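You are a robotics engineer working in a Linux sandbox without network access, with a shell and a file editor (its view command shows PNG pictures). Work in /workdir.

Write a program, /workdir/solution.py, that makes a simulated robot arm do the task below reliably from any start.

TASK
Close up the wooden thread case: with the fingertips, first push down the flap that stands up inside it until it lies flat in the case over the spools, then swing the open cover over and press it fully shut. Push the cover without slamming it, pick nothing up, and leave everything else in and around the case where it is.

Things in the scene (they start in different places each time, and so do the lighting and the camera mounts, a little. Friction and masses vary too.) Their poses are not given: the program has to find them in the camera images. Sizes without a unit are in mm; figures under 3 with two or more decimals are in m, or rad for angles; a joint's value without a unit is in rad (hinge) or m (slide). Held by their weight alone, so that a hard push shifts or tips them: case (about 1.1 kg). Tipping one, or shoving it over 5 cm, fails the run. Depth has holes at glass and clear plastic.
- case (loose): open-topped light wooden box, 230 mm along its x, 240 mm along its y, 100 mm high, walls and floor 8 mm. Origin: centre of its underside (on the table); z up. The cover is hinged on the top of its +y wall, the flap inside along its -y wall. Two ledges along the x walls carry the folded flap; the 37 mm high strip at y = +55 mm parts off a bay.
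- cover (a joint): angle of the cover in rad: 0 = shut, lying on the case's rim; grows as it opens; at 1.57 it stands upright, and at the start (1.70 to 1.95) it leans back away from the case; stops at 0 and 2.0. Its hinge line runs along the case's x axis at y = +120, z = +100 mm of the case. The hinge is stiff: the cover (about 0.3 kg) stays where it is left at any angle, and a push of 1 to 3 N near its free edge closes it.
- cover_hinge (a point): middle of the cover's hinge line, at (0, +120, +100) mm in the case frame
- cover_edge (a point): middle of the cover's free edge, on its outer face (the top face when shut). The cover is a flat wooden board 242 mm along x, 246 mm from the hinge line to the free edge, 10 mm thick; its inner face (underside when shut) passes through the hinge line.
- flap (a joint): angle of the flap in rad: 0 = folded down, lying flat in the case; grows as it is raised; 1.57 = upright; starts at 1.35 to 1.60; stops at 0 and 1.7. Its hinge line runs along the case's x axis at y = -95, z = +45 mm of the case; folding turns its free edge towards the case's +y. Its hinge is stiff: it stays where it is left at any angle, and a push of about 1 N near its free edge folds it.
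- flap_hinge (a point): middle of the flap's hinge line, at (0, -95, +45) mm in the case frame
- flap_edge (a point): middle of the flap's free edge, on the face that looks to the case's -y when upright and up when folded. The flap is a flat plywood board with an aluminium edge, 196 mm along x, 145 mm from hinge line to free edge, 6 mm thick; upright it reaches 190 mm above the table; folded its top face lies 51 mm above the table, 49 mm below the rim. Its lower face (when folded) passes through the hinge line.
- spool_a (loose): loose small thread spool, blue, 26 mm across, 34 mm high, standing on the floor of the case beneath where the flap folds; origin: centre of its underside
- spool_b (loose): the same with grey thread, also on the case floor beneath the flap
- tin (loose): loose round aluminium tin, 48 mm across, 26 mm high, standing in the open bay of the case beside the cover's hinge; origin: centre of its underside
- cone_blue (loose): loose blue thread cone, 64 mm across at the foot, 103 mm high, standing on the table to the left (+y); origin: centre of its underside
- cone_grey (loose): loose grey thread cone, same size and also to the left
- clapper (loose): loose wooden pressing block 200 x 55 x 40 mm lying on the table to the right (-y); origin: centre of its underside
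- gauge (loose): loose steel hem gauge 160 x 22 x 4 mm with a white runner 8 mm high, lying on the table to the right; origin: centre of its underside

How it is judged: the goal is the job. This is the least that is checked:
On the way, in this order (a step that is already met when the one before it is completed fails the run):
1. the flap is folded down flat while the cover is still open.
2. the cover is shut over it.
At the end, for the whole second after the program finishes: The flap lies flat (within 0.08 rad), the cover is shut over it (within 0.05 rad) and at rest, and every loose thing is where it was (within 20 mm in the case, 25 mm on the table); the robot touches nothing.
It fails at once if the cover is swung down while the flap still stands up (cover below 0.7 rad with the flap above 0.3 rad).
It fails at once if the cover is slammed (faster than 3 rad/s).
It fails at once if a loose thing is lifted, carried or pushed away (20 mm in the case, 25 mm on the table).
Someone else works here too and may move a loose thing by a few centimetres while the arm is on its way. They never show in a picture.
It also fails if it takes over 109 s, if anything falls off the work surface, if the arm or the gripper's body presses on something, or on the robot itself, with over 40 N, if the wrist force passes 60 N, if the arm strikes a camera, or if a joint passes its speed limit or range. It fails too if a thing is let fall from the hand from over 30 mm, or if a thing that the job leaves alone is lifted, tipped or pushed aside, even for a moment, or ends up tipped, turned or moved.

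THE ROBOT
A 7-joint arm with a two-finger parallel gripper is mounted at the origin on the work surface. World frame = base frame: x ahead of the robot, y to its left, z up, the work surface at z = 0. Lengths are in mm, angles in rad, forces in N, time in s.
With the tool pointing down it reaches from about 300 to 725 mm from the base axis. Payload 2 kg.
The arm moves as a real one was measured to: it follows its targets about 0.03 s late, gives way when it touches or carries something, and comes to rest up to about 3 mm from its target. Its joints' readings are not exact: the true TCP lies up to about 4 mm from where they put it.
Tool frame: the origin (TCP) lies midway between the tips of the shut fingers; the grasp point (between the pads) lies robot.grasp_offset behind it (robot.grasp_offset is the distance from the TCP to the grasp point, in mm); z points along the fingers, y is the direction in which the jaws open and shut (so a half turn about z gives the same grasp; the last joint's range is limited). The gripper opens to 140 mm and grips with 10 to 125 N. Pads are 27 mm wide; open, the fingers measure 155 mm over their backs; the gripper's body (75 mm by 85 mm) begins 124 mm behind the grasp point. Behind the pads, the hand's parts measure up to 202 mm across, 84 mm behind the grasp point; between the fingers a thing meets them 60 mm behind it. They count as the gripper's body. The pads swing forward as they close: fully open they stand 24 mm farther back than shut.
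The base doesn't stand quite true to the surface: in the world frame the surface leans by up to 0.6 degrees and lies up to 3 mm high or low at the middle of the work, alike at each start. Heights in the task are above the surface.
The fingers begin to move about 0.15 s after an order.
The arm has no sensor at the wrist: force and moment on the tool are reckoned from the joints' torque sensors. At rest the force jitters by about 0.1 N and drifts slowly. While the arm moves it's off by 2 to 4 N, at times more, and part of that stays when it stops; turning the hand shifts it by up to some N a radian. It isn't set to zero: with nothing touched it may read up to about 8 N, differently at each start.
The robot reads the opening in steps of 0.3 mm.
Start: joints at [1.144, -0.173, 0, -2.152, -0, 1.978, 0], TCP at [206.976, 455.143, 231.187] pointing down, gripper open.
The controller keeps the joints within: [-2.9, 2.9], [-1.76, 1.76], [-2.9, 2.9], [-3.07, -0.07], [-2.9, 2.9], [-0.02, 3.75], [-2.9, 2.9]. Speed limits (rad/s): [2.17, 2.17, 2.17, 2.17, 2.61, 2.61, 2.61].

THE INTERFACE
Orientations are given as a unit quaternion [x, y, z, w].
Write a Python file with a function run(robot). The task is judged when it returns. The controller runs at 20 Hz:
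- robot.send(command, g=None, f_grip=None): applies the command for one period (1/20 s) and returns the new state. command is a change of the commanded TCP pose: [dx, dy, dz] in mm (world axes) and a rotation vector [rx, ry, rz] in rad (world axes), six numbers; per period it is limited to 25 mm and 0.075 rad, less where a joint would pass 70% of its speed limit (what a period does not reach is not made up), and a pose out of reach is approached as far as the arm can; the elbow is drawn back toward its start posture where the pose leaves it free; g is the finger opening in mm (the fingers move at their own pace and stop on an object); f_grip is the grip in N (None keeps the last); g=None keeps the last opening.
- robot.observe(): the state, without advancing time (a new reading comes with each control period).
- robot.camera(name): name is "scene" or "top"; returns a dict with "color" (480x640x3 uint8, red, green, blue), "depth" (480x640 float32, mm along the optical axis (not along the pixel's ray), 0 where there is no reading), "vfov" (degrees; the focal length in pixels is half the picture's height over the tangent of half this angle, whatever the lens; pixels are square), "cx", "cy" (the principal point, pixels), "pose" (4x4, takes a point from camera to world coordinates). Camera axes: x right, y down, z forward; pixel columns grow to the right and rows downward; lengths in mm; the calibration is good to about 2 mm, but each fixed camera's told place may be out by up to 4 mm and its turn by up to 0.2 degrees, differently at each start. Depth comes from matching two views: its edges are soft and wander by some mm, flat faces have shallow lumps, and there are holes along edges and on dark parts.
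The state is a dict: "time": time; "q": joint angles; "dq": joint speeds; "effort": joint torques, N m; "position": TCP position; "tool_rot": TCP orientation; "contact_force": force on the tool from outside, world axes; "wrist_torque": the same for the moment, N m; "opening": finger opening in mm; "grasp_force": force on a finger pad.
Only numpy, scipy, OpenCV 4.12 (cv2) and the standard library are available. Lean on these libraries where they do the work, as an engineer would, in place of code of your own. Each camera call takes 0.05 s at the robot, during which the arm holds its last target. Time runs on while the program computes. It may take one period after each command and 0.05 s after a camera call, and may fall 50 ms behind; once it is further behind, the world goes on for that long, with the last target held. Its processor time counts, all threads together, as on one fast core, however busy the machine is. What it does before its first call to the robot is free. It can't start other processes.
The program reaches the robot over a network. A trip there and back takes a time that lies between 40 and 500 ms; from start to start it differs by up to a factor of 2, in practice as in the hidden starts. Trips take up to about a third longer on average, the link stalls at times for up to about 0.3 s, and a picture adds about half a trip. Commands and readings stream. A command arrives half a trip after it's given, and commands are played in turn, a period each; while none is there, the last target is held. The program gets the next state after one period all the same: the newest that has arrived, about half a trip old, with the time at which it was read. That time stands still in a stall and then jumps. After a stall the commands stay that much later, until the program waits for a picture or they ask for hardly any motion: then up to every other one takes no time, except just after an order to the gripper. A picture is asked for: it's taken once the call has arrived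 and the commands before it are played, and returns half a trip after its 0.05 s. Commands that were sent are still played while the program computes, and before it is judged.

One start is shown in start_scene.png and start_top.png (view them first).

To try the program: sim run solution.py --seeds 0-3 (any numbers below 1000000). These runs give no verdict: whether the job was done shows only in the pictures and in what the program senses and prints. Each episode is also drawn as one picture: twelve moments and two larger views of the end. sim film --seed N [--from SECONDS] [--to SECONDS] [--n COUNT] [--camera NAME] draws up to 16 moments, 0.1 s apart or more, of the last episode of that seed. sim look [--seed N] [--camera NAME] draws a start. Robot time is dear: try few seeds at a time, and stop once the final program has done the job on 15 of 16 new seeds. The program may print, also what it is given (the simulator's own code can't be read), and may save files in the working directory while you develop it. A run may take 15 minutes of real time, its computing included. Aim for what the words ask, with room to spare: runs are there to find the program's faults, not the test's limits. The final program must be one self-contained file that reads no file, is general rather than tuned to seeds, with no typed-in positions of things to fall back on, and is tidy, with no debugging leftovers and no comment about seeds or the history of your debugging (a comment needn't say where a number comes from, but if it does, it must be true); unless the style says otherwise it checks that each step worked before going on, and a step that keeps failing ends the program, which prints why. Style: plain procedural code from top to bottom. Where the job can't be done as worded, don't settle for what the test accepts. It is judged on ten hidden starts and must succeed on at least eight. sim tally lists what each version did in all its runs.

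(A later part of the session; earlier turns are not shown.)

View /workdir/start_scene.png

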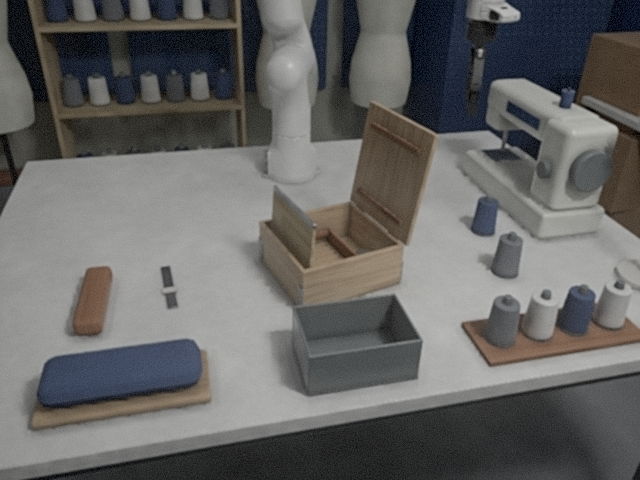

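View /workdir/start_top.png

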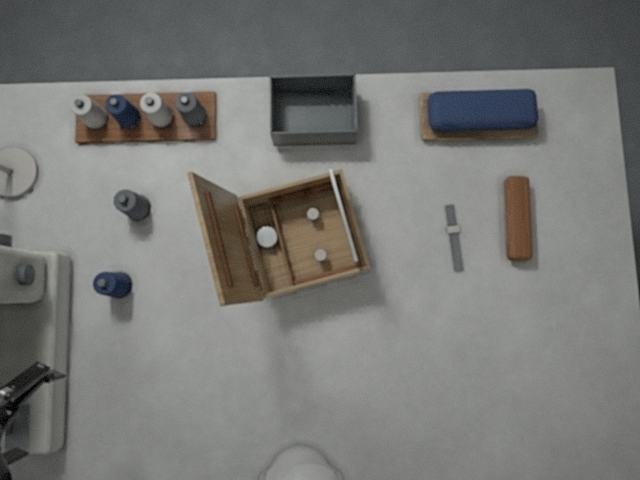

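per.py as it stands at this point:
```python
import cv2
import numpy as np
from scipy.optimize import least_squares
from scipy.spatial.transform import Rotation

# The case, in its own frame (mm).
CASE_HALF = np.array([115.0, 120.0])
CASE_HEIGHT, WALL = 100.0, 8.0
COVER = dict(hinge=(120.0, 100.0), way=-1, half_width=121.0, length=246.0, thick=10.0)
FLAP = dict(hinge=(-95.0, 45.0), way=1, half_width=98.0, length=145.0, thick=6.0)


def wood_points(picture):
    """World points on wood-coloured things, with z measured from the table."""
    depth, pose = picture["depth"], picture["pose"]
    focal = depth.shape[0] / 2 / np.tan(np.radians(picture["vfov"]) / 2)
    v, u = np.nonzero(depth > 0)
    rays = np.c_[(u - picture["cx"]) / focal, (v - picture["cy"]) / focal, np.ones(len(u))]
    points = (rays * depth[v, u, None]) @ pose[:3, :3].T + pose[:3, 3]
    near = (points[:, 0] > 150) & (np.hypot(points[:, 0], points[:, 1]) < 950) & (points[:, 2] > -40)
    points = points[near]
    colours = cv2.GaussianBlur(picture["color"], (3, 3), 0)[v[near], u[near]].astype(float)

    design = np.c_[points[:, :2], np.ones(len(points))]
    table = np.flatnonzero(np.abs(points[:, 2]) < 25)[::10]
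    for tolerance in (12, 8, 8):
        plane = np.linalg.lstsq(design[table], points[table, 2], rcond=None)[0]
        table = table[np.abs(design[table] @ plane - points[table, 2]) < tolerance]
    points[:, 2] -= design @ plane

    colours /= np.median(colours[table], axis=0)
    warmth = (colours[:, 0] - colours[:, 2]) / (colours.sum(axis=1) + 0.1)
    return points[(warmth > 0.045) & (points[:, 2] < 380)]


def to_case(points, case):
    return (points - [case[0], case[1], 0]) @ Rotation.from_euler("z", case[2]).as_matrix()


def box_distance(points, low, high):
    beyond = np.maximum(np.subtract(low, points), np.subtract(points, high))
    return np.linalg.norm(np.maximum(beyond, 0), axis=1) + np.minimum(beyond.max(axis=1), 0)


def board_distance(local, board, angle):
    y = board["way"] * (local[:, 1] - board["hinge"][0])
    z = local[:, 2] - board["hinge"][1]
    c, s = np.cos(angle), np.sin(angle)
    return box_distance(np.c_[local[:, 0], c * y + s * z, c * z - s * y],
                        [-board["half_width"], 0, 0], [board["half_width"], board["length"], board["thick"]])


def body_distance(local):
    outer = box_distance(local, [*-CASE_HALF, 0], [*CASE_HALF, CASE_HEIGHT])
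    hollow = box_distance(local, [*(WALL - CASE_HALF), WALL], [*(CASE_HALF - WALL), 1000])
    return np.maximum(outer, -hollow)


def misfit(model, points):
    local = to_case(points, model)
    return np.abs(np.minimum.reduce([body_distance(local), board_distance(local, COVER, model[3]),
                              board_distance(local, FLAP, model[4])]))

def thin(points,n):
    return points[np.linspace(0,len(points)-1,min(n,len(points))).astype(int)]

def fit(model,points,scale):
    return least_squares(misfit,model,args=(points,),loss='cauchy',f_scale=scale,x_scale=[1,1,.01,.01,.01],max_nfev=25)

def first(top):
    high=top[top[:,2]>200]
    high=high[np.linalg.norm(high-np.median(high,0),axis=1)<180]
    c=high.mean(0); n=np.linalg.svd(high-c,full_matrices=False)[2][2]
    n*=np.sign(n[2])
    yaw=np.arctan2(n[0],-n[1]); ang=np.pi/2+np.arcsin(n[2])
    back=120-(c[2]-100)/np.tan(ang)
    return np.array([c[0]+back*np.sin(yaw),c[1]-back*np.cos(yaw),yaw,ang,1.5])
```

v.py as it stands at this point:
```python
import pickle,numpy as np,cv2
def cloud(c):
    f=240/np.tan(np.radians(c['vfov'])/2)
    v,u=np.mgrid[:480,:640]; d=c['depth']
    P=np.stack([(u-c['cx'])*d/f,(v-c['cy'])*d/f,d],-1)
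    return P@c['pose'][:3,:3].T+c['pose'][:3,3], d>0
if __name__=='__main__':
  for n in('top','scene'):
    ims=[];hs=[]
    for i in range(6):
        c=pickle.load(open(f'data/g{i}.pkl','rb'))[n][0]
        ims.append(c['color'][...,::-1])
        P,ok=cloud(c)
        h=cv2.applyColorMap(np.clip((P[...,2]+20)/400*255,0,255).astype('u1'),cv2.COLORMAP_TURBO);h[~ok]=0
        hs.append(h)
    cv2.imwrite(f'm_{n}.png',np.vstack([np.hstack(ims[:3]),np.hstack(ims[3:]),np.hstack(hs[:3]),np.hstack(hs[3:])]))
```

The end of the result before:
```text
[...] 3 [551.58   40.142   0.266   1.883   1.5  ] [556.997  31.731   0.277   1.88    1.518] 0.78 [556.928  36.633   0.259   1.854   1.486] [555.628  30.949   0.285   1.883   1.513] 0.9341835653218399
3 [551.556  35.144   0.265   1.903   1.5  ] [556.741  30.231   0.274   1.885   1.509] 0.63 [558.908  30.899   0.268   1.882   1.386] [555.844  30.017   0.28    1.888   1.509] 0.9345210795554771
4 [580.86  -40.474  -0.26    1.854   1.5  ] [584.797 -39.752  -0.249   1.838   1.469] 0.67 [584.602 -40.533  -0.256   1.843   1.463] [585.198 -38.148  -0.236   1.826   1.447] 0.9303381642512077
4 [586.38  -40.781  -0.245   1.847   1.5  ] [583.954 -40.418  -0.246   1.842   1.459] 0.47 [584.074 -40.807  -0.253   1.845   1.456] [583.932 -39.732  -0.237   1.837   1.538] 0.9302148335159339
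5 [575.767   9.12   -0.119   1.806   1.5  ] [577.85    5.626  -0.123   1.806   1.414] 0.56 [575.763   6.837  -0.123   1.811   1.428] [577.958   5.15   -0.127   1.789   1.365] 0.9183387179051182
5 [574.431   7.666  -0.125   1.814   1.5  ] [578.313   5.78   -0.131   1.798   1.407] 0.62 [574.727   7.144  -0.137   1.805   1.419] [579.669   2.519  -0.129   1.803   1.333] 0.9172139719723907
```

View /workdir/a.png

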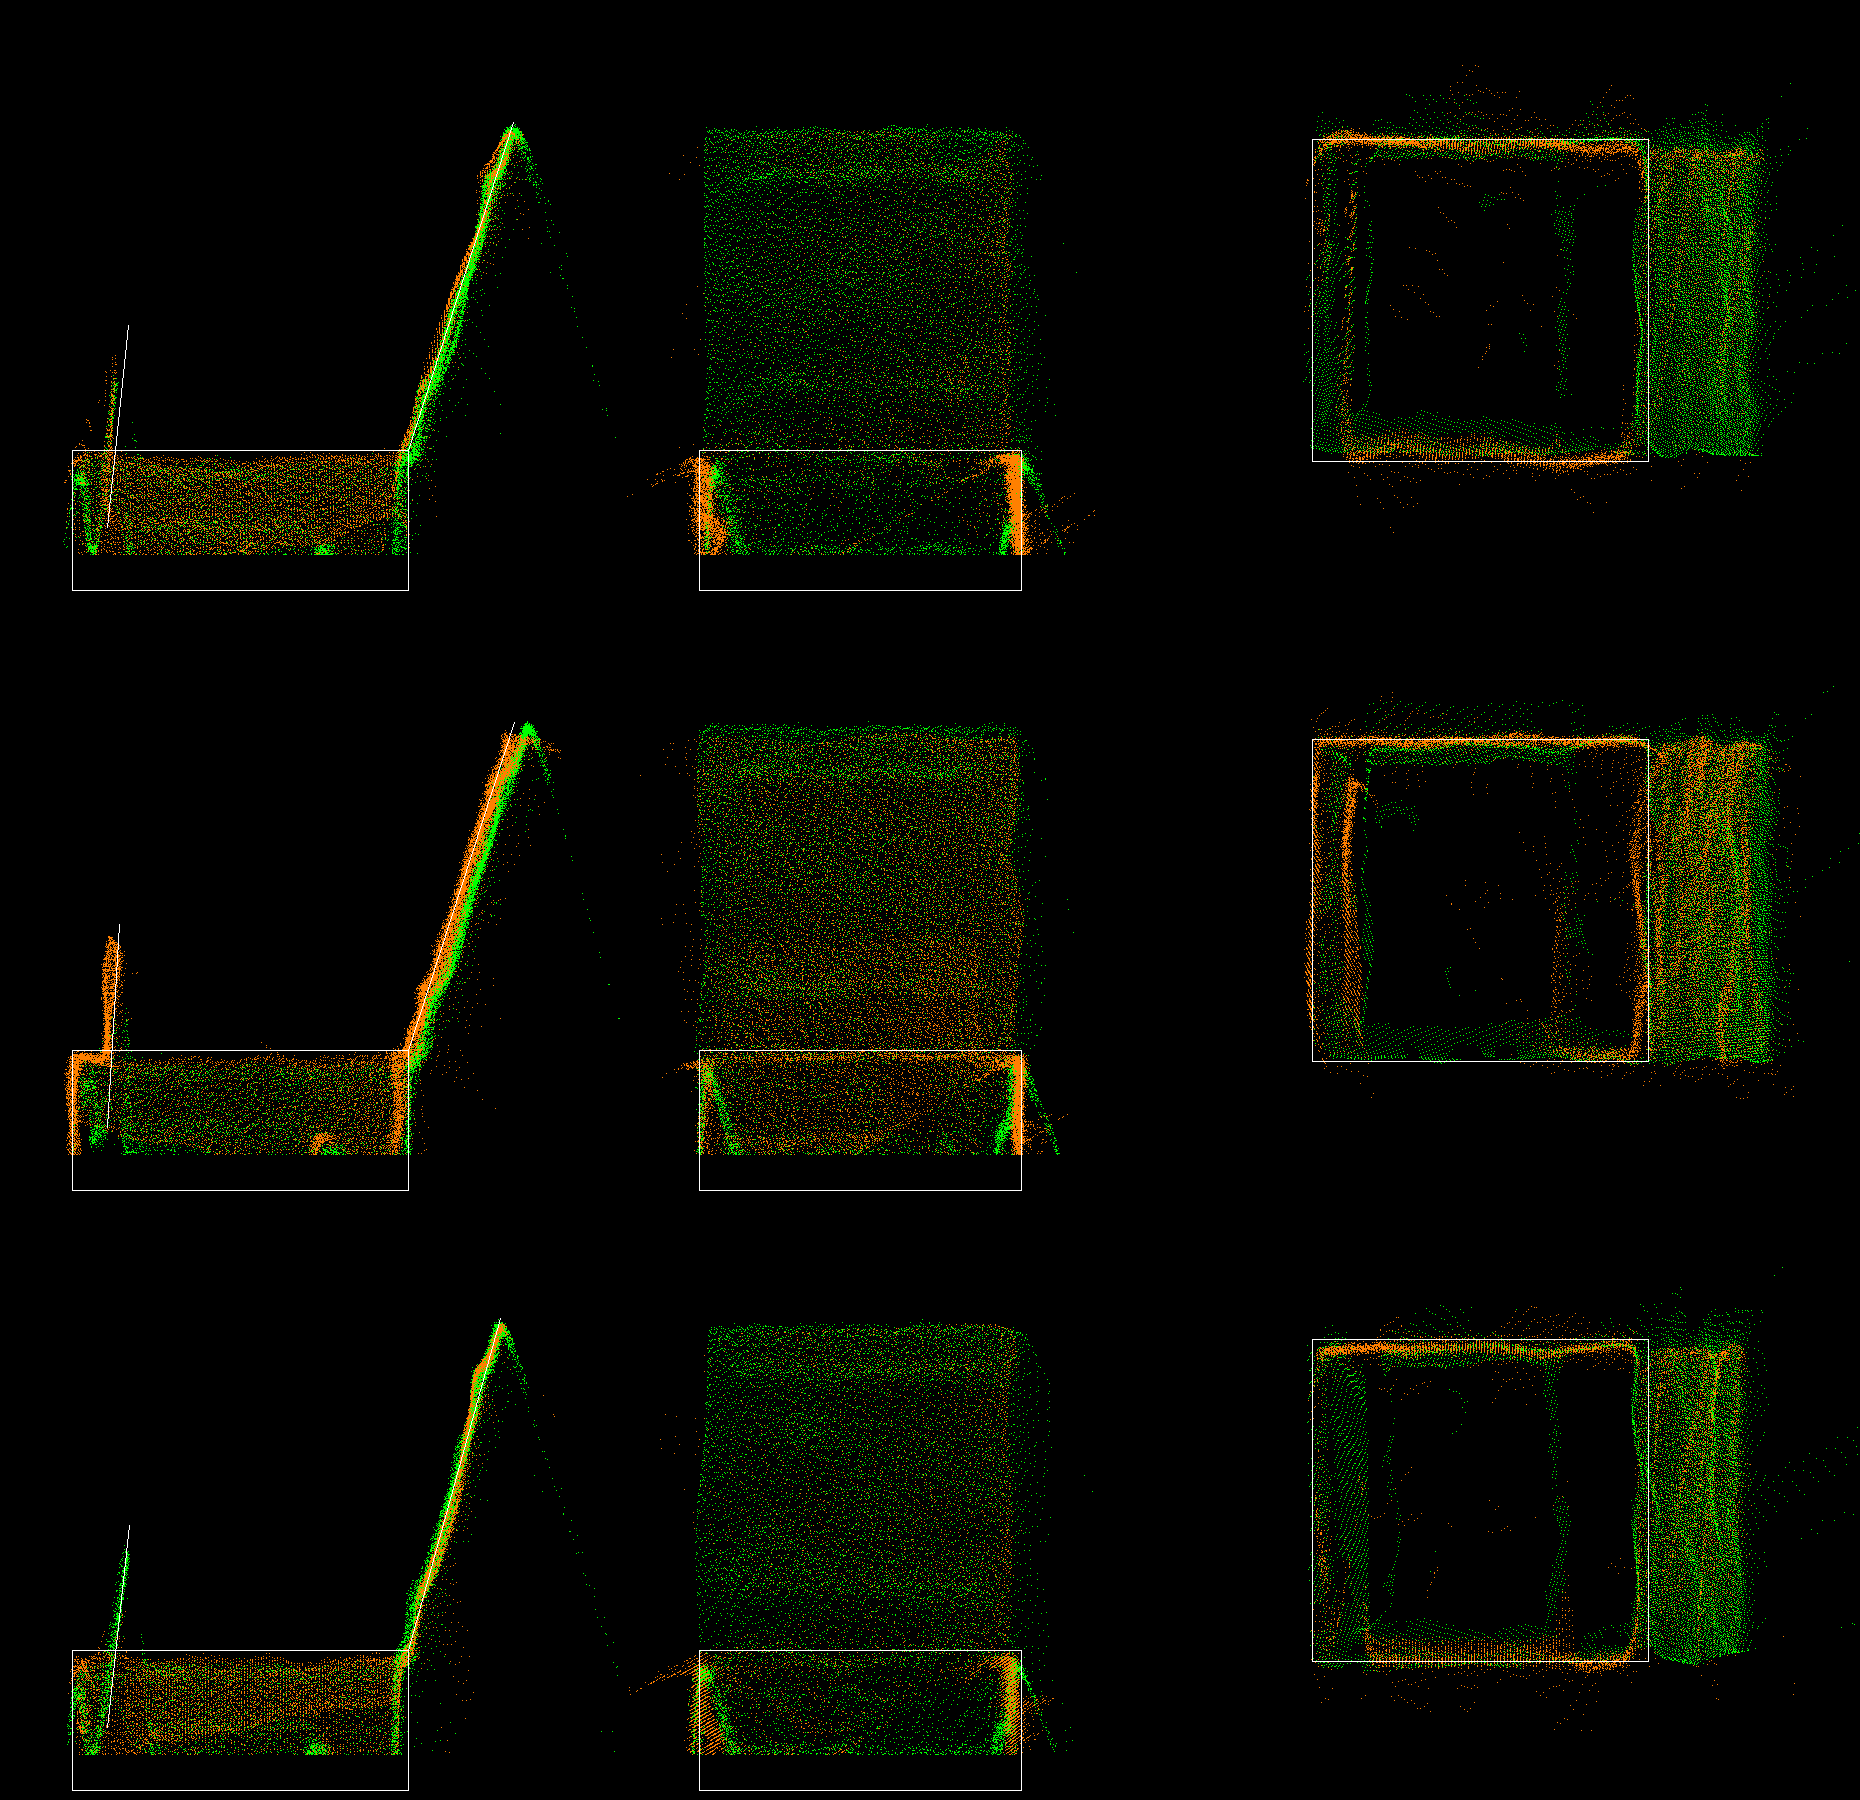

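```bash
cd /workdir; cat > k.py <<'E'
import numpy as np,itertools,pickle
from scipy.spatial.transform import Rotation as R
from scipy.optimize import least_squares
np.set_printoptions(precision=2,suppress=True)
DH=[(0,333,0),(0,0,-1),(0,316,1),(82.5,0,1),(-82.5,384,-1),(0,0,1),(88,0,1)]
def fk(q):
    T=np.eye(4);o=[]
    for (a,d,al),t in zip(DH,q):
        al*=np.pi/2;c,s,ca,sa=np.cos(t),np.sin(t),np.cos(al),np.sin(al)
        T=T@np.array([[c,-s,0,a],[s*ca,c*ca,-sa,-sa*d],[s*sa,c*sa,ca,ca*d],[0,0,0,1]]);o.append(T)
    return o
q0=np.array([1.144,-0.173,0,-2.152,0,1.978,0]);T=fk(q0)[-1]
L=T[2,3]-231.187;print(T,L)
Rt=R.from_quat([.840858,.541255,0,0]).as_matrix();off=T[:3,:3].T@Rt;print(off)
def ik(p,Rm):
    def f(q):
        T=fk(q)[-1];return np.r_[T[:3,3]+L*T[:3,2]-p,300*R.from_matrix(T[:3,:3]@off@Rm.T).as_rotvec(),q[2]*20]
    r=least_squares(f,[0,.3,0,-1.8,0,2,-1.5]);return r.x,np.abs(r.fun[:6]).max()
if __name__=='__main__':
  D=np.array([[0,1,0],[1,0,0],[0,0,-1.]])
  for name,pl,tilt in(('flapstart',(0,-160,165),(.3,0,0)),('flaphover',(0,-160,400),(.3,0,0)),('flapend',(0,12,51),(.3,0,0)),('flapup',(0,-40,400),(.3,0,0)),('covhover',(0,270,390),(0,-.35,0)),('covhover',(0,270,390),(0,-.5,0)),('covstart',(0,270,300),(0,-.35,0)),('covend',(0,-87,110),(0,-.35,0))):
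    Q=[];E=[];Y=[]
    for x,y,a in itertools.product((500,620),(-110,90),(-.35,.35)):
        C=R.from_euler('z',a).as_matrix();q,e=ik(C@pl+[x,y,0],C@R.from_rotvec(tilt).as_matrix()@D);Q.append(q);E.append(e)
        T5=fk(q)[4];Y.append(C.T@(T5[:3,3]+130*T5[:3,1]-[x,y,0]))
    print(name,np.min(Q,0),np.max(Q,0),np.round(max(E),1),np.max(Y,0),np.min(Y,0))
  from v import cloud
  for n in('top','scene'):
    P,ok=cloud(pickle.load(open('data/g2.pkl','rb'))[n][0]);P=P[ok]
    for x in range(250,900,100):
      m=(abs(P[:,0]-x-50)<50)&(P[:,1]>250)&(P[:,1]<800)&(P[:,2]>150)&(P[:,2]<600)
      if m.sum()>10:print(n,x,np.percentile(P[m,1],1),P[m,2].max())
E
python3 k.py
```

```text
[[  0.41   0.91  -0.   207.01]
 [  0.91  -0.41  -0.   455.21]
 [ -0.     0.    -1.   581.68]
 [  0.     0.     0.     1.  ]] 350.4977165258765
[[ 1. -0.  0.]
 [ 0.  1. -0.]
 [-0.  0.  1.]]
flapstart [-0.7  -0.28 -0.   -2.47  0.19  1.33 -2.51] [-0.21  1.06  0.01 -0.47  0.36  2.16 -1.68] 6.0 [  52.53 -106.3   546.18] [ -73.84 -130.86  540.75]
flaphover [-0.72 -0.36 -0.   -1.94  0.2   0.97 -2.37] [-0.25  0.75  0.07 -0.46  0.3   1.59 -1.51] 48.3 [ 19.99 -43.06 781.17] [ -95.69 -144.32  748.01]
flapend [-0.34  0.03 -0.   -2.47  0.27  2.   -2.43] [ 0.09  0.54  0.   -1.65  0.52  2.57 -1.5 ] 0.0 [ 40.79  58.74 432.18] [-97.42  26.39 422.21]
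flapup [-0.5  -0.32 -0.   -1.92  0.22  1.05 -2.3 ] [-0.07  0.72  0.03 -0.46  0.3   1.68 -1.31] 15.6 [ 21.25  26.05 780.76] [-119.01  -45.41  765.1 ]
covhover [ 0.25 -0.76 -0.01 -2.36 -0.3   1.48 -1.69] [ 0.79  0.79  0.   -0.46  0.04  2.05 -0.52] 3.1 [-188.27  409.57  694.25] [-270.46  258.78  662.28]
covhover [ 0.24 -0.92 -0.   -2.53 -0.46  1.8  -1.71] [ 0.82  0.49  0.   -1.03  0.07  2.26 -0.4 ] 0.0 [-228.57  411.33  664.36] [-305.75  239.42  622.36]
covstart [ 0.25 -0.78 -0.   -2.6  -0.32  1.85 -1.69] [ 0.78  0.56  0.   -1.08  0.04  2.28 -0.46] 0.0 [-187.11  410.21  604.67] [-267.64  248.58  575.42]
covend [-0.44 -0.35 -0.   -2.79 -0.36  2.53 -2.74] [ 0.06  0.26  0.   -2.04  0.48  2.82 -0.85] 0.0 [-39.68  70.33 468.5 ] [-262.94  -47.35  387.1 ]
top 250 406.230408445811 420.6760422692772
top 350 541.9433397023713 287.2937924459641
top 450 535.7464165770825 285.6682086465571
scene 250 413.996902650576 518.2128582697974
scene 350 539.600164925306 329.4195098861782
scene 450 536.946107438931 297.1299526197547
```

```bash
cd /workdir; cat > solution.py <<'E'
"""Close the thread case: fold the flap down, then swing the cover shut, both with the shut fingertips.

Lengths are in mm, angles in rad. A model of the case is the array
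[x, y, yaw, cover angle, flap angle], fitted to the depth pictures of both cameras.
"""
import cv2
import numpy as np
from scipy.optimize import least_squares
from scipy.spatial.transform import Rotation, Slerp

X, Y, YAW, COVER_ANGLE, FLAP_ANGLE = range(5)

CASE_HALF = np.array([115.0, 120.0])
CASE_HEIGHT = 100.0
WALL = 8.0
# The hinged boards, in the case frame. hinge: (y, z); way: sign of y in which the closed board points;
# push_at: distance of the fingertips from the hinge; tilt: of the fingers towards `way`, which keeps
# the wrist clear of the open cover; closed: largest measured angle that counts as closed.
COVER = dict(name="cover", index=COVER_ANGLE, hinge=(120.0, 100.0), way=-1, half_width=121.0,
             length=246.0, thick=10.0, push_at=215.0, tilt=0.0, closed=0.035)
FLAP = dict(name="flap", index=FLAP_ANGLE, hinge=(-95.0, 45.0), way=1, half_width=98.0,
            length=145.0, thick=6.0, push_at=120.0, tilt=0.2, closed=0.06)

PERIOD = 0.05
PAD_HALF_WIDTH = 13.5
WRIST_TO_TCP = 350.0
SHOULDER = np.array([0.0, 0.0, 333.0])
EASY_REACH = 680.0          # shoulder to wrist
TRAVEL_HEIGHT = 400.0       # clears the upright cover
TRAVEL_SPEED = 260.0        # mm/s, peak
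TURN_SPEED = 0.8            # rad/s, peak
PUSH_SPEED = 80.0           # mm/s, peak
STANDOFF = 45.0             # gap to a board before the push
PRESS_GAP = 13.0            # the swing ends this far above closed; the rest goes by feel
PRESS_STEP = 2.0
PRESS_FORCE = 6.0           # N
BLOCKED_FORCE = 20.0        # N
ATTEMPTS = 3


class Failure(Exception):
    pass


# ---------------------------------------------------------------- seeing

def wood_points(picture):
    """World points on wood-coloured things, with z measured from the table."""
    depth, pose = picture["depth"], picture["pose"]
    focal = depth.shape[0] / 2 / np.tan(np.radians(picture["vfov"]) / 2)
    v, u = np.nonzero(depth > 0)
    rays = np.c_[(u - picture["cx"]) / focal, (v - picture["cy"]) / focal, np.ones(len(u))]
    points = (rays * depth[v, u, None]) @ pose[:3, :3].T + pose[:3, 3]
    near = (points[:, 0] > 150) & (np.hypot(points[:, 0], points[:, 1]) < 950) & (points[:, 2] > -40)
    points = points[near]
    colours = cv2.GaussianBlur(picture["color"], (3, 3), 0)[v[near], u[near]].astype(float)

    design = np.c_[points[:, :2], np.ones(len(points))]
    table = np.flatnonzero(np.abs(points[:, 2]) < 25)[::10]
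    for tolerance in (12, 8, 8):
        plane = np.linalg.lstsq(design[table], points[table, 2], rcond=None)[0]
        table = table[np.abs(design[table] @ plane - points[table, 2]) < tolerance]
    points[:, 2] -= design @ plane

    colours /= np.median(colours[table], axis=0)
    warmth = (colours[:, 0] - colours[:, 2]) / (colours.sum(axis=1) + 0.1)
    return points[(warmth > 0.045) & (points[:, 2] > 30) & (points[:, 2] < 380)]


def case_rotation(model):
    return Rotation.from_euler("z", model[YAW])


def to_case(points, model):
    return (points - [model[X], model[Y], 0]) @ case_rotation(model).as_matrix()


def box_distance(points, low, high):
    """Signed distance to an axis-aligned box."""
    beyond = np.maximum(np.subtract(low, points), np.subtract(points, high))
    return np.linalg.norm(np.maximum(beyond, 0), axis=1) + np.minimum(beyond.max(axis=1), 0)


def board_distance(local, board, angle):
    y = board["way"] * (local[:, 1] - board["hinge"][0])
    z = local[:, 2] - board["hinge"][1]
    c, s = np.cos(angle), np.sin(angle)
    return box_distance(np.c_[local[:, 0], c * y + s * z, c * z - s * y], [-board["half_width"], 0, 0],
                        [board["half_width"], board["length"], board["thick"]])


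def misfit(model, points):
    """Distance of each point from the modelled case."""
    local = to_case(points, model)
    outer = box_distance(local, [*-CASE_HALF, 0], [*CASE_HALF, CASE_HEIGHT])
    hollow = box_distance(local, [*(WALL - CASE_HALF), WALL], [*(CASE_HALF - WALL), np.inf])
    return np.abs(np.minimum.reduce([np.maximum(outer, -hollow),
                                     board_distance(local, COVER, model[COVER_ANGLE]),
                                     board_distance(local, FLAP, model[FLAP_ANGLE])]))


def thinned(points, count):
    return points[np.linspace(0, len(points) - 1, min(count, len(points))).astype(int)]


def guess_from_open_cover(points):
    """A rough model from the plane of the open cover, the only tall wooden thing in reach."""
    high = points[points[:, 2] > 200]
    if len(high) < 200:
        raise Failure("no open cover in sight")
    high = high[np.linalg.norm(high - np.median(high, axis=0), axis=1) < 180]
    centre = high.mean(axis=0)
    normal = np.linalg.svd(high - centre, full_matrices=False)[2][2]
    normal *= np.sign(normal[2])
    yaw, angle = np.arctan2(normal[0], -normal[1]), np.pi / 2 + np.arcsin(normal[2])
    back = COVER["hinge"][0] - (centre[2] - COVER["hinge"][1]) / np.tan(angle)
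    return np.array([centre[0] + back * np.sin(yaw), centre[1] - back * np.cos(yaw), yaw, angle, np.pi / 2])


def fit_model(clouds, guess):
    """The model that best explains the clouds near `guess`, and the share of points it explains."""
    nearby = []
    for cloud in clouds:
        inside = box_distance(to_case(cloud, guess), [-180, -180, 0], [180, 280, 400]) < 0
        nearby.append(thinned(cloud[inside], 1200))
    points = np.vstack(nearby)
    if len(points) < 600:
        return guess, 0.0
    model = guess.copy()
    for scale, sample in ((15.0, points[::4]), (4.0, points)):
        for index in (COVER_ANGLE, FLAP_ANGLE):
            trials = np.tile(model, (21, 1))
            trials[:, index] = np.linspace(0, 2.0 if index == COVER_ANGLE else 1.7, len(trials))
            model = min(trials, key=lambda m: np.minimum(misfit(m, points[::3]), 2 * scale).sum())
        model = least_squares(misfit, model, args=(sample,), loss="cauchy", f_scale=scale,
                              x_scale=[1, 1, 0.01, 0.01, 0.01], max_nfev=20).x
    return model, np.mean(misfit(model, points) < 8)


def look(robot, guess=None):
    """Measure the case, starting from the last model if there is one."""
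    for _ in range(ATTEMPTS):
        pics = [robot.camera(name) for name in ("top", "scene")]
        clouds = [wood_points(p) for p in pics]
        model, explained = fit_model(clouds, guess_from_open_cover(clouds[0]) if guess is None else guess)
        LOG.append((pics, model))  #DBG
        print("look", round(robot.observe()["time"], 1), model.round(3), round(explained, 2))  #DBG
        if explained > 0.75:
            return model
    raise Failure("the pictures do not match the case")


# ---------------------------------------------------------------- moving

def hold(robot, seconds):
    """Stand still until the readings have advanced by `seconds`; returns the last one."""
    state = robot.send(np.zeros(6))
    until = state["time"] + seconds
    while state["time"] < until:
        state = robot.send(np.zeros(6))
    return state


def tool_pose(model, board, local):
    """World pose for fingertips at a point of the case frame: pointing down, jaws along the hinge.

    Far from the base the hand leans back along the hinge, so that the arm is never stretched out.
    """
    case = case_rotation(model)
    position = case.apply(local) + [model[X], model[Y], 0]
    down = Rotation.from_matrix([[0, 1, 0], [1, 0, 0], [0, 0, -1]])
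    tilted = Rotation.from_euler("x", board["way"] * board["tilt"]) * down
    wrist = position - (case * tilted).apply([0, 0, WRIST_TO_TCP])
    lean = np.clip((np.linalg.norm(wrist - SHOULDER) - EASY_REACH) / WRIST_TO_TCP, 0, 0.6)
    return position, case * Rotation.from_euler("y", -lean) * tilted


def follow(robot, poses, speed):
    """Move from rest through the poses, starting and stopping smoothly. False if something is in the way."""
    start = robot.observe()
    positions = np.array([start["position"]] + [p for p, _ in poses])
    rotations = Rotation.concatenate([Rotation.from_quat(start["tool_rot"])] + [r for _, r in poses])
    spans = np.maximum(np.linalg.norm(np.diff(positions, axis=0), axis=1) / speed,
                       (rotations[1:] * rotations[:-1].inv()).magnitude() / TURN_SPEED)
    knots = np.r_[0, np.cumsum(spans + 1e-4)]

    # Trapezoid speed profile: a steady run smoothed by a ramp.
    ramp = np.ones(12)
    progress = np.r_[0, np.cumsum(np.convolve(np.ones(int(knots[-1] / PERIOD) + 1), ramp))]
    times = progress / progress[-1] * knots[-1]
    path = np.column_stack([np.interp(times, knots, axis) for axis in positions.T])
    turns = Slerp(knots, rotations)(times)
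    peak = 0  #DBG
    for command in np.c_[np.diff(path, axis=0), (turns[1:] * turns[:-1].inv()).as_rotvec()]:
        state = robot.send(command)
        TR.append(state)  #DBG
        peak = max(peak, np.linalg.norm(state["contact_force"] - start["contact_force"]))  #DBG
        if np.linalg.norm(state["contact_force"] - start["contact_force"]) > BLOCKED_FORCE:
            hold(robot, 1.0)
            print("BLOCKED")  #DBG
            return False
    state = hold(robot, 0.8)
    print("  move", round(state["time"], 1), "err", (state["position"] - positions[-1]).round(1), "peakF", round(peak, 1), "q", state["q"].round(2))  #DBG
    return True


def travel(robot, poses):
    """A move through free space."""
    if not follow(robot, poses, TRAVEL_SPEED):
        raise Failure("the arm met an obstacle")


def raised(robot, height):
    """The present pose, lifted to `height`."""
    state = robot.observe()
    return np.r_[state["position"][:2], height], Rotation.from_quat(state["tool_rot"])


def contact_point(board, angle):
    """Case-frame TCP position that sets the pads' leading corner on the outer face of the board."""
    c, s = np.cos(angle), np.sin(angle)
    ahead = board["push_at"] * c - board["thick"] * s - PAD_HALF_WIDTH
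    above = board["push_at"] * s + board["thick"] * c
    return np.array([0, board["hinge"][0] + board["way"] * ahead, board["hinge"][1] + above])


def standoff_point(board, angle):
    facing = min(angle, np.pi / 2)
    return contact_point(board, angle) + STANDOFF * np.array([0, -board["way"] * np.sin(facing), np.cos(facing)])


def press(robot):
    """Step down until the board meets its stop. False if no stop is felt."""
    rest = robot.observe()["contact_force"][2]
    for _ in range(int(2.5 * PRESS_GAP / PRESS_STEP)):
        for _ in range(2):
            robot.send([0, 0, -PRESS_STEP / 2, 0, 0, 0])
        state = hold(robot, 0.8)
        print("    press", round(state["time"], 1), state["position"].round(1), (state["contact_force"]).round(1), round(state["contact_force"][2] - rest, 1))  #DBG
        if state["contact_force"][2] - rest > PRESS_FORCE:
            return True
    return False


def close_board(robot, model, board):
    angle = model[board["index"]]
    standoff = standoff_point(board, angle)
    travel(robot, [tool_pose(model, board, np.r_[standoff[:2], TRAVEL_HEIGHT])])
    model = look(robot, model)
    standoff = standoff_point(board, angle)
    travel(robot, [tool_pose(model, board, standoff)])
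    model = look(robot, model)
    angles = np.linspace(angle, PRESS_GAP / board["push_at"], 30)
    follow(robot, [tool_pose(model, board, contact_point(board, a)) for a in angles], PUSH_SPEED)
    press(robot)
    travel(robot, [raised(robot, TRAVEL_HEIGHT)])
    return model


LOG, TR = [], []  #DBG
def run(robot):
    try:
        model = look(robot)
        robot.send(np.zeros(6), g=0, f_grip=30)
        travel(robot, [raised(robot, TRAVEL_HEIGHT)])
        model = close_board(robot, model, FLAP)
        model = look(robot, model)
        model = close_board(robot, model, COVER)
        model = look(robot, model)
    except Failure as failure:
        print("Stopped:", failure)
    import pickle, os; pickle.dump((LOG, TR), open("data/r%d.pkl" % len(os.listdir("data")), "wb"))  #DBG
E
cat > t2.py <<'E'
from solution import *
import pickle,time
np.set_printoptions(precision=3,suppress=True)
rng=np.random.default_rng(0)
for i in range(6):
    d=pickle.load(open(f'data/g{i}.pkl','rb'))
    cl=[wood_points(d[n][0]) for n in('top','scene')]
    t=time.process_time();m,e=fit_model(cl,guess_from_open_cover(cl[0]));print(m,e,time.process_time()-t)
    for k in range(4):
        a=rng.uniform(0,6.3);g=m+[50*np.cos(a),50*np.sin(a),rng.uniform(-.2,.2),0,0]
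        m2,e=fit_model(cl,g);print('   ',m2-m,round(e,2))
E
python3 t2.py
```

```text
[564.961 -79.07   -0.289   1.888   1.513] 0.9504166666666667 0.3714040329999999
    [-0.42  -1.398  0.002  0.007 -0.02 ] 0.94
    [-0.201  0.23  -0.004 -0.001  0.006] 0.95
    [-0.157  0.264  0.003 -0.     0.006] 0.94
    [ 0.241  1.441 -0.001 -0.047  0.029] 0.94
[541.392 -73.827  -0.238   1.909   1.483] 0.9491666666666667 0.3690515989999996
    [-2.439  0.836 -0.001 -0.003 -0.011] 0.95
    [-0.814 -0.213 -0.001  0.002 -0.003] 0.96
    [-1.752 -7.275 -0.007 -0.008 -0.067] 0.94
    [-0.196 -0.293  0.     0.002  0.012] 0.95
[526.29  -85.809   0.06    1.927   1.392] 0.9454166666666667 0.385512308
    [ 0.448  1.193  0.002 -0.033  0.017] 0.94
    [ 0.071 -0.224 -0.002  0.001  0.008] 0.94
    [ 0.249  0.026 -0.002  0.     0.006] 0.95
    [ 1.495 -7.753  0.003 -0.009 -0.085] 0.92
[555.621  31.713   0.275   1.878   1.505] 0.9366666666666666 0.37971983300000023
    [ 0.417 -0.444  0.001  0.005  0.032] 0.94
    [4.293 1.044 0.    0.001 0.003] 0.94
    [ 1.585  0.368 -0.001 -0.001  0.043] 0.94
    [ 2.117  0.227 -0.001  0.002  0.045] 0.94
[584.737 -40.022  -0.248   1.839   1.456] 0.9454166666666667 0.4519438530000004
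    [-0.303 -0.422 -0.001  0.003 -0.043] 0.94
    [-2.985  0.654 -0.01   0.001 -0.043] 0.94
    [-0.598 -0.21  -0.002  0.003  0.006] 0.95
    [-0.959  0.304 -0.005 -0.    -0.007] 0.95
[577.832   5.878  -0.115   1.79    1.393] 0.9391666666666667 0.41607174800000024
    [ 0.697  0.574  0.002 -0.008 -0.005] 0.94
    [ 0.519 -0.071 -0.002  0.002  0.031] 0.94
    [ 0.075  0.15   0.004 -0.006  0.019] 0.94
    [-0.127 -0.917 -0.005  0.018  0.033] 0.93
```

```bash
cd /workdir; python3 - <<'E'
s=open('solution.py').read()
a=s.index('def board_distance');b=s.index('def thinned')
s=s[:a]+'''def board_distance(local, eye, board, angle):
    """Distance to that face of a hinged board which looks at the camera at `eye`."""
    c, s = np.cos(angle), np.sin(angle)
    axes = np.array([[1, 0, 0], [0, board["way"] * c, s], [0, -board["way"] * s, c]])
    hinge = np.array([0, *board["hinge"]])
    face = board["thick"] if axes[2] @ (eye - hinge) > 0 else 0.0
    return box_distance((local - hinge) @ axes.T, [-board["half_width"], 0, face],
                        [board["half_width"], board["length"], face])


def misfit(model, views, stride=1):
    """Distance from the modelled case of every `stride`-th point of the views, (points, eye) each."""
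    distances = []
    for points, eye in views:
        local, eye = to_case(points[::stride], model), to_case(eye, model)
        outer = box_distance(local, [*-CASE_HALF, 0], [*CASE_HALF, CASE_HEIGHT])
        hollow = box_distance(local, [*(WALL - CASE_HALF), WALL], [*(CASE_HALF - WALL), np.inf])
        distances.append(np.minimum.reduce([np.abs(np.maximum(outer, -hollow)),
                                            board_distance(local, eye, COVER, model[COVER_ANGLE]),
                                            board_distance(local, eye, FLAP, model[FLAP_ANGLE])]))
    return np.concatenate(distances)


'''+s[b:]
a=s.index('def fit_model');b=s.index('def look')
s=s[:a]+'''def fit_model(views, guess):
    """The model near `guess` that best explains the views, and the share of points it explains."""
    model = guess.copy()
    for margin, scale, stride in ((80, 20.0, 4), (40, 8.0, 3), (25, 4.0, 1)):
        low, high = [*(-CASE_HALF - margin), 0], [CASE_HALF[0] + margin, 220 + margin, np.inf]
        nearby = [(thinned(points[box_distance(to_case(points, model), low, high) < 0], 1200), eye)
                  for points, eye in views]
        if sum(len(points) for points, _ in nearby) < 600:
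            return guess, 0.0
        for board in (COVER, FLAP):
            trials = np.tile(model, (18, 1))
            trials[:, board["index"]] = np.linspace(0, board["stop"], len(trials))
            model = min(trials, key=lambda m: np.minimum(misfit(m, nearby, 3), 2 * scale).sum())
        model = least_squares(misfit, model, args=(nearby, stride), loss="cauchy", f_scale=scale,
                              x_scale=[1, 1, 0.01, 0.01, 0.01], max_nfev=20).x
    return model, np.mean(misfit(model, nearby) < 8)


'''+s[b:]
s=s.replace('''        clouds = [wood_points(p) for p in pics]
        model, explained = fit_model(clouds, guess_from_open_cover(clouds[0]) if''','''        views = [(wood_points(p), p["pose"][:3, 3]) for p in pics]
        model, explained = fit_model(views, guess_from_open_cover(views[0][0]) if''')
s=s.replace('thick=10.0,','thick=10.0, stop=2.0,').replace('thick=6.0,','thick=6.0, stop=1.7,')
open('solution.py','w').write(s)
E
sed -i "s/cl=\[wood_points(d\[n\]\[0\]) for/cl=[(wood_points(d[n][0]),d[n][0]['pose'][:3,3]) for/; s/cover(cl\[0\])/cover(cl[0][0])/" t2.py; python3 t2.py
```

```text
[565.04  -78.246  -0.289   1.888   1.508] 0.93 0.411519921
    [-0.247  0.275  0.001 -0.001  0.008] 0.93
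    [ 0.  0.  0. -0.  0.] 0.93
    [-0.247  0.275  0.001 -0.001  0.008] 0.93
    [-0.247  0.275  0.001 -0.001  0.008] 0.93
[541.454 -73.728  -0.241   1.911   1.517] 0.9408333333333333 0.39623373500000003
    [-0.005  0.095 -0.    -0.001 -0.003] 0.94
    [-0.894  0.277  0.002 -0.     0.008] 0.94
    [ 0.022 -0.006  0.     0.    -0.   ] 0.94
    [ 0.  0. -0. -0.  0.] 0.94
[526.59  -85.624   0.06    1.931   1.336] 0.93125 0.47408123999999985
    [-0.46   0.005 -0.    -0.     0.005] 0.93
    [ 0. -0.  0.  0. -0.] 0.93
    [-0. -0.  0.  0. -0.] 0.93
    [ 0.  0.  0. -0.  0.] 0.93
[557.467  34.091   0.261   1.904   1.521] 0.8920833333333333 0.4646347129999997
    [-0.783 -0.324  0.005  0.001 -0.001] 0.9
    [-0. -0. -0.  0. -0.] 0.89
    [-0.783 -0.324  0.005  0.001 -0.001] 0.9
    [-0.783 -0.324  0.005  0.001 -0.001] 0.9
[584.994 -39.937  -0.249   1.841   1.418] 0.93 0.44609196899999937
    [ 0.  0. -0. -0.  0.] 0.93
    [ 0. -0.  0.  0. -0.] 0.93
    [ 0. -0.  0.  0. -0.] 0.93
    [-0.  0.  0.  0.  0.] 0.93
[577.731   6.459  -0.13    1.808   1.378] 0.9141666666666667 0.4303037249999999
    [ 0.204 -0.068 -0.     0.    -0.001] 0.92
    [ 0.204 -0.068 -0.     0.    -0.001] 0.92
    [ 0.204 -0.068 -0.     0.    -0.001] 0.92
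    [ 0.204 -0.068 -0.     0.    -0.001] 0.92
```

```bash
cd /workdir; time sim run solution.py --seeds 0; ls pics
```

```text
seed 0: ran (58.85 s, 1.32 s of it while the program computed)
  peaks (forces smoothed over 0.04 s; joint_speed as a share of its limit): {'wrist_N': 9.72, 'joint_speed': 0.4}
  printed:
    look 0.9 [ 5.6472e+02 -7.7655e+01 -2.8900e-01  1.8850e+00  1.5430e+00] 0.94
      move 3.1 err [ 0.2  0.4 -0.3] peakF 6.1 q [ 1.14 -0.16 -0.   -1.71 -0.    1.54  0.  ]
      move 7.4 err [ 1.  -1.   0.1] peakF 6.0 q [ 0.11 -0.   -0.65 -1.55  0.21  1.59 -1.83]
    look 8.4 [ 5.66041e+02 -7.74200e+01 -2.97000e-01  1.88300e+00  1.54700e+00] 0.93
      move 10.7 err [-0.1  1.3 -0.3] peakF 5.5 q [-0.26  0.12 -0.26 -1.98  0.26  2.03 -1.92]
    look 11.7 [ 5.65834e+02 -7.68980e+01 -2.93000e-01  1.87900e+00  1.57100e+00] 0.94
      move 15.9 err [-0.8 -0.6  1.2] peakF 5.0 q [-0.24  0.21  0.03 -2.14  0.27  2.35 -1.67]
        press 16.8 [568.1 -67.6  63. ] [-0.3  3.7 -3.3] -1.1
        press 17.8 [568.2 -67.6  61. ] [-0.8  1.  -4.6] -2.3
        press 18.7 [568.2 -67.4  59. ] [ 0.1  1.  -3.2] -1.0
        press 19.7 [568.2 -67.5  57. ] [ 1.   4.  -2.7] -0.4
        press 20.7 [568.3 -67.4  55. ] [ 1.9  3.2 -2.9] -0.6
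        press 21.6 [568.3 -67.5  53. ] [ 0.6  4.5 -1.5] 0.7
        press 22.6 [568.2 -67.5  51. ] [ 0.6  4.7 -2.2] 0.0
        press 23.6 [568.3 -67.5  50.2] [-0.8  2.7  2.3] 4.5
        press 24.5 [568.2 -67.4  50.1] [-0.5  2.4  3.1] 5.4
        press 25.5 [568.2 -67.4  49.9] [-1.9  2.5  6.8] 9.0
      move 28.3 err [ 0.2  0.5 -5.5] peakF 18.3 q [-0.27  0.04  0.03 -1.51  0.2   1.56 -1.51]
    look 29.5 [ 5.64517e+02 -8.07050e+01 -3.01000e-01  1.89800e+00 -5.00000e-03] 0.89
      move 32.0 err [ 0.9 -1.  -0.4] peakF 9.1 q [ 0.16  0.08  0.19 -1.51 -0.2   1.82 -0.9 ]
    look 33.2 [ 5.6565e+02 -7.7184e+01 -2.8600e-01  1.8820e+00 -2.0000e-03] 0.94
      move 35.0 err [-0.7 -0.2 -0.1] peakF 3.7 q [ 0.23  0.17  0.08 -1.59 -0.1   1.89 -0.95]
    look 36.1 [ 5.63584e+02 -7.66320e+01 -2.97000e-01  1.88300e+00  0.00000e+00] 0.94
      move 43.0 err [-0.7  0.1  1.3] peakF 7.6 q [-0.21  0.11 -0.07 -2.1   0.01  2.21 -1.56]
        press 44.0 [ 539.4 -153.1  122.2] [-0.5  2.8 -3.3] 0.1
        press 45.0 [ 539.5 -152.9  120.2] [-0.2  2.2 -3.4] -0.0
        press 46.0 [ 539.5 -152.8  118.2] [-0.2  2.8 -3.7] -0.3
        press 46.9 [ 539.5 -152.8  116.2] [ 0.8  1.9 -3.7] -0.3
        press 47.9 [ 539.5 -152.8  114.2] [ 0.5  2.  -3.2] 0.1
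        press 48.8 [ 539.5 -152.8  112.2] [ 0.9  2.5 -2.7] 0.6
        press 49.8 [ 539.5 -152.8  110.2] [ 1.6  3.  -3.2] 0.2
        press 50.7 [ 539.6 -152.8  108.2] [ 0.9  3.  -3.7] -0.3
        press 51.8 [ 539.6 -152.8  106.5] [ 1.1  4.7 -3.6] -0.2
        press 52.8 [ 539.6 -152.8  106.5] [ 0.1  4.2 -1.2] 2.2
        press 53.7 [ 539.6 -152.8  106.4] [-0.8  4.5  3.1] 6.4
      move 56.3 err [ 0.5  0.3 -5. ] peakF 11.4 q [-0.27  0.03 -0.   -1.49  0.01  1.53 -1.55]
    look 57.4 [ 5.63405e+02 -8.21490e+01 -3.30000e-01 -2.00000e-03  5.46000e-01] 0.96
seed 0 drawn, picture: /workdir/pics/film_7_0.png
1 run
film_7_0.png

real	0m58.195s
user	0m0.055s
sys	0m0.000s
```

View /workdir/pics/film_7_0.png

```bash
cd /workdir; cat > show.py <<'E'
import pickle,sys,numpy as np,cv2
from solution import *
L,TR=pickle.load(open(sys.argv[1],'rb'))
ims=[]
for pics,m in L:
    col=[]
    for p in pics:
        im=np.ascontiguousarray(p['color'][...,::-1]);f=240/np.tan(np.radians(p['vfov'])/2)
        def px(l):
            w=case_rotation(m).apply(l)+[m[0],m[1],0];c=(w-p['pose'][:3,3])@p['pose'][:3,:3];return np.int32(np.round(np.c_[c[:,0]/c[:,2]*f+p['cx'],c[:,1]/c[:,2]*f+p['cy']]))
        cv2.polylines(im,[px([[-115,-120,100],[115,-120,100],[115,120,100],[-115,120,100]])],True,(0,255,0))
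        for b,c in((COVER,(0,0,255)),(FLAP,(255,255,0))):
            a=m[b['index']];h=b['hinge'];w=b['half_width'];e=(h[0]+b['way']*b['length']*np.cos(a),h[1]+b['length']*np.sin(a))
            cv2.polylines(im,[px([[-w,*h],[w,*h],[w,*e],[-w,*e]])],True,c)
        col.append(im[20:360,110:540])
    ims.append(np.vstack(col))
while len(ims)%4: ims.append(ims[0]*0)
cv2.imwrite('a.png',np.vstack([np.hstack(ims[i:i+4]) for i in range(0,len(ims),4)]))
E
python3 show.py data/r6.pkl
```

View /workdir/a.png

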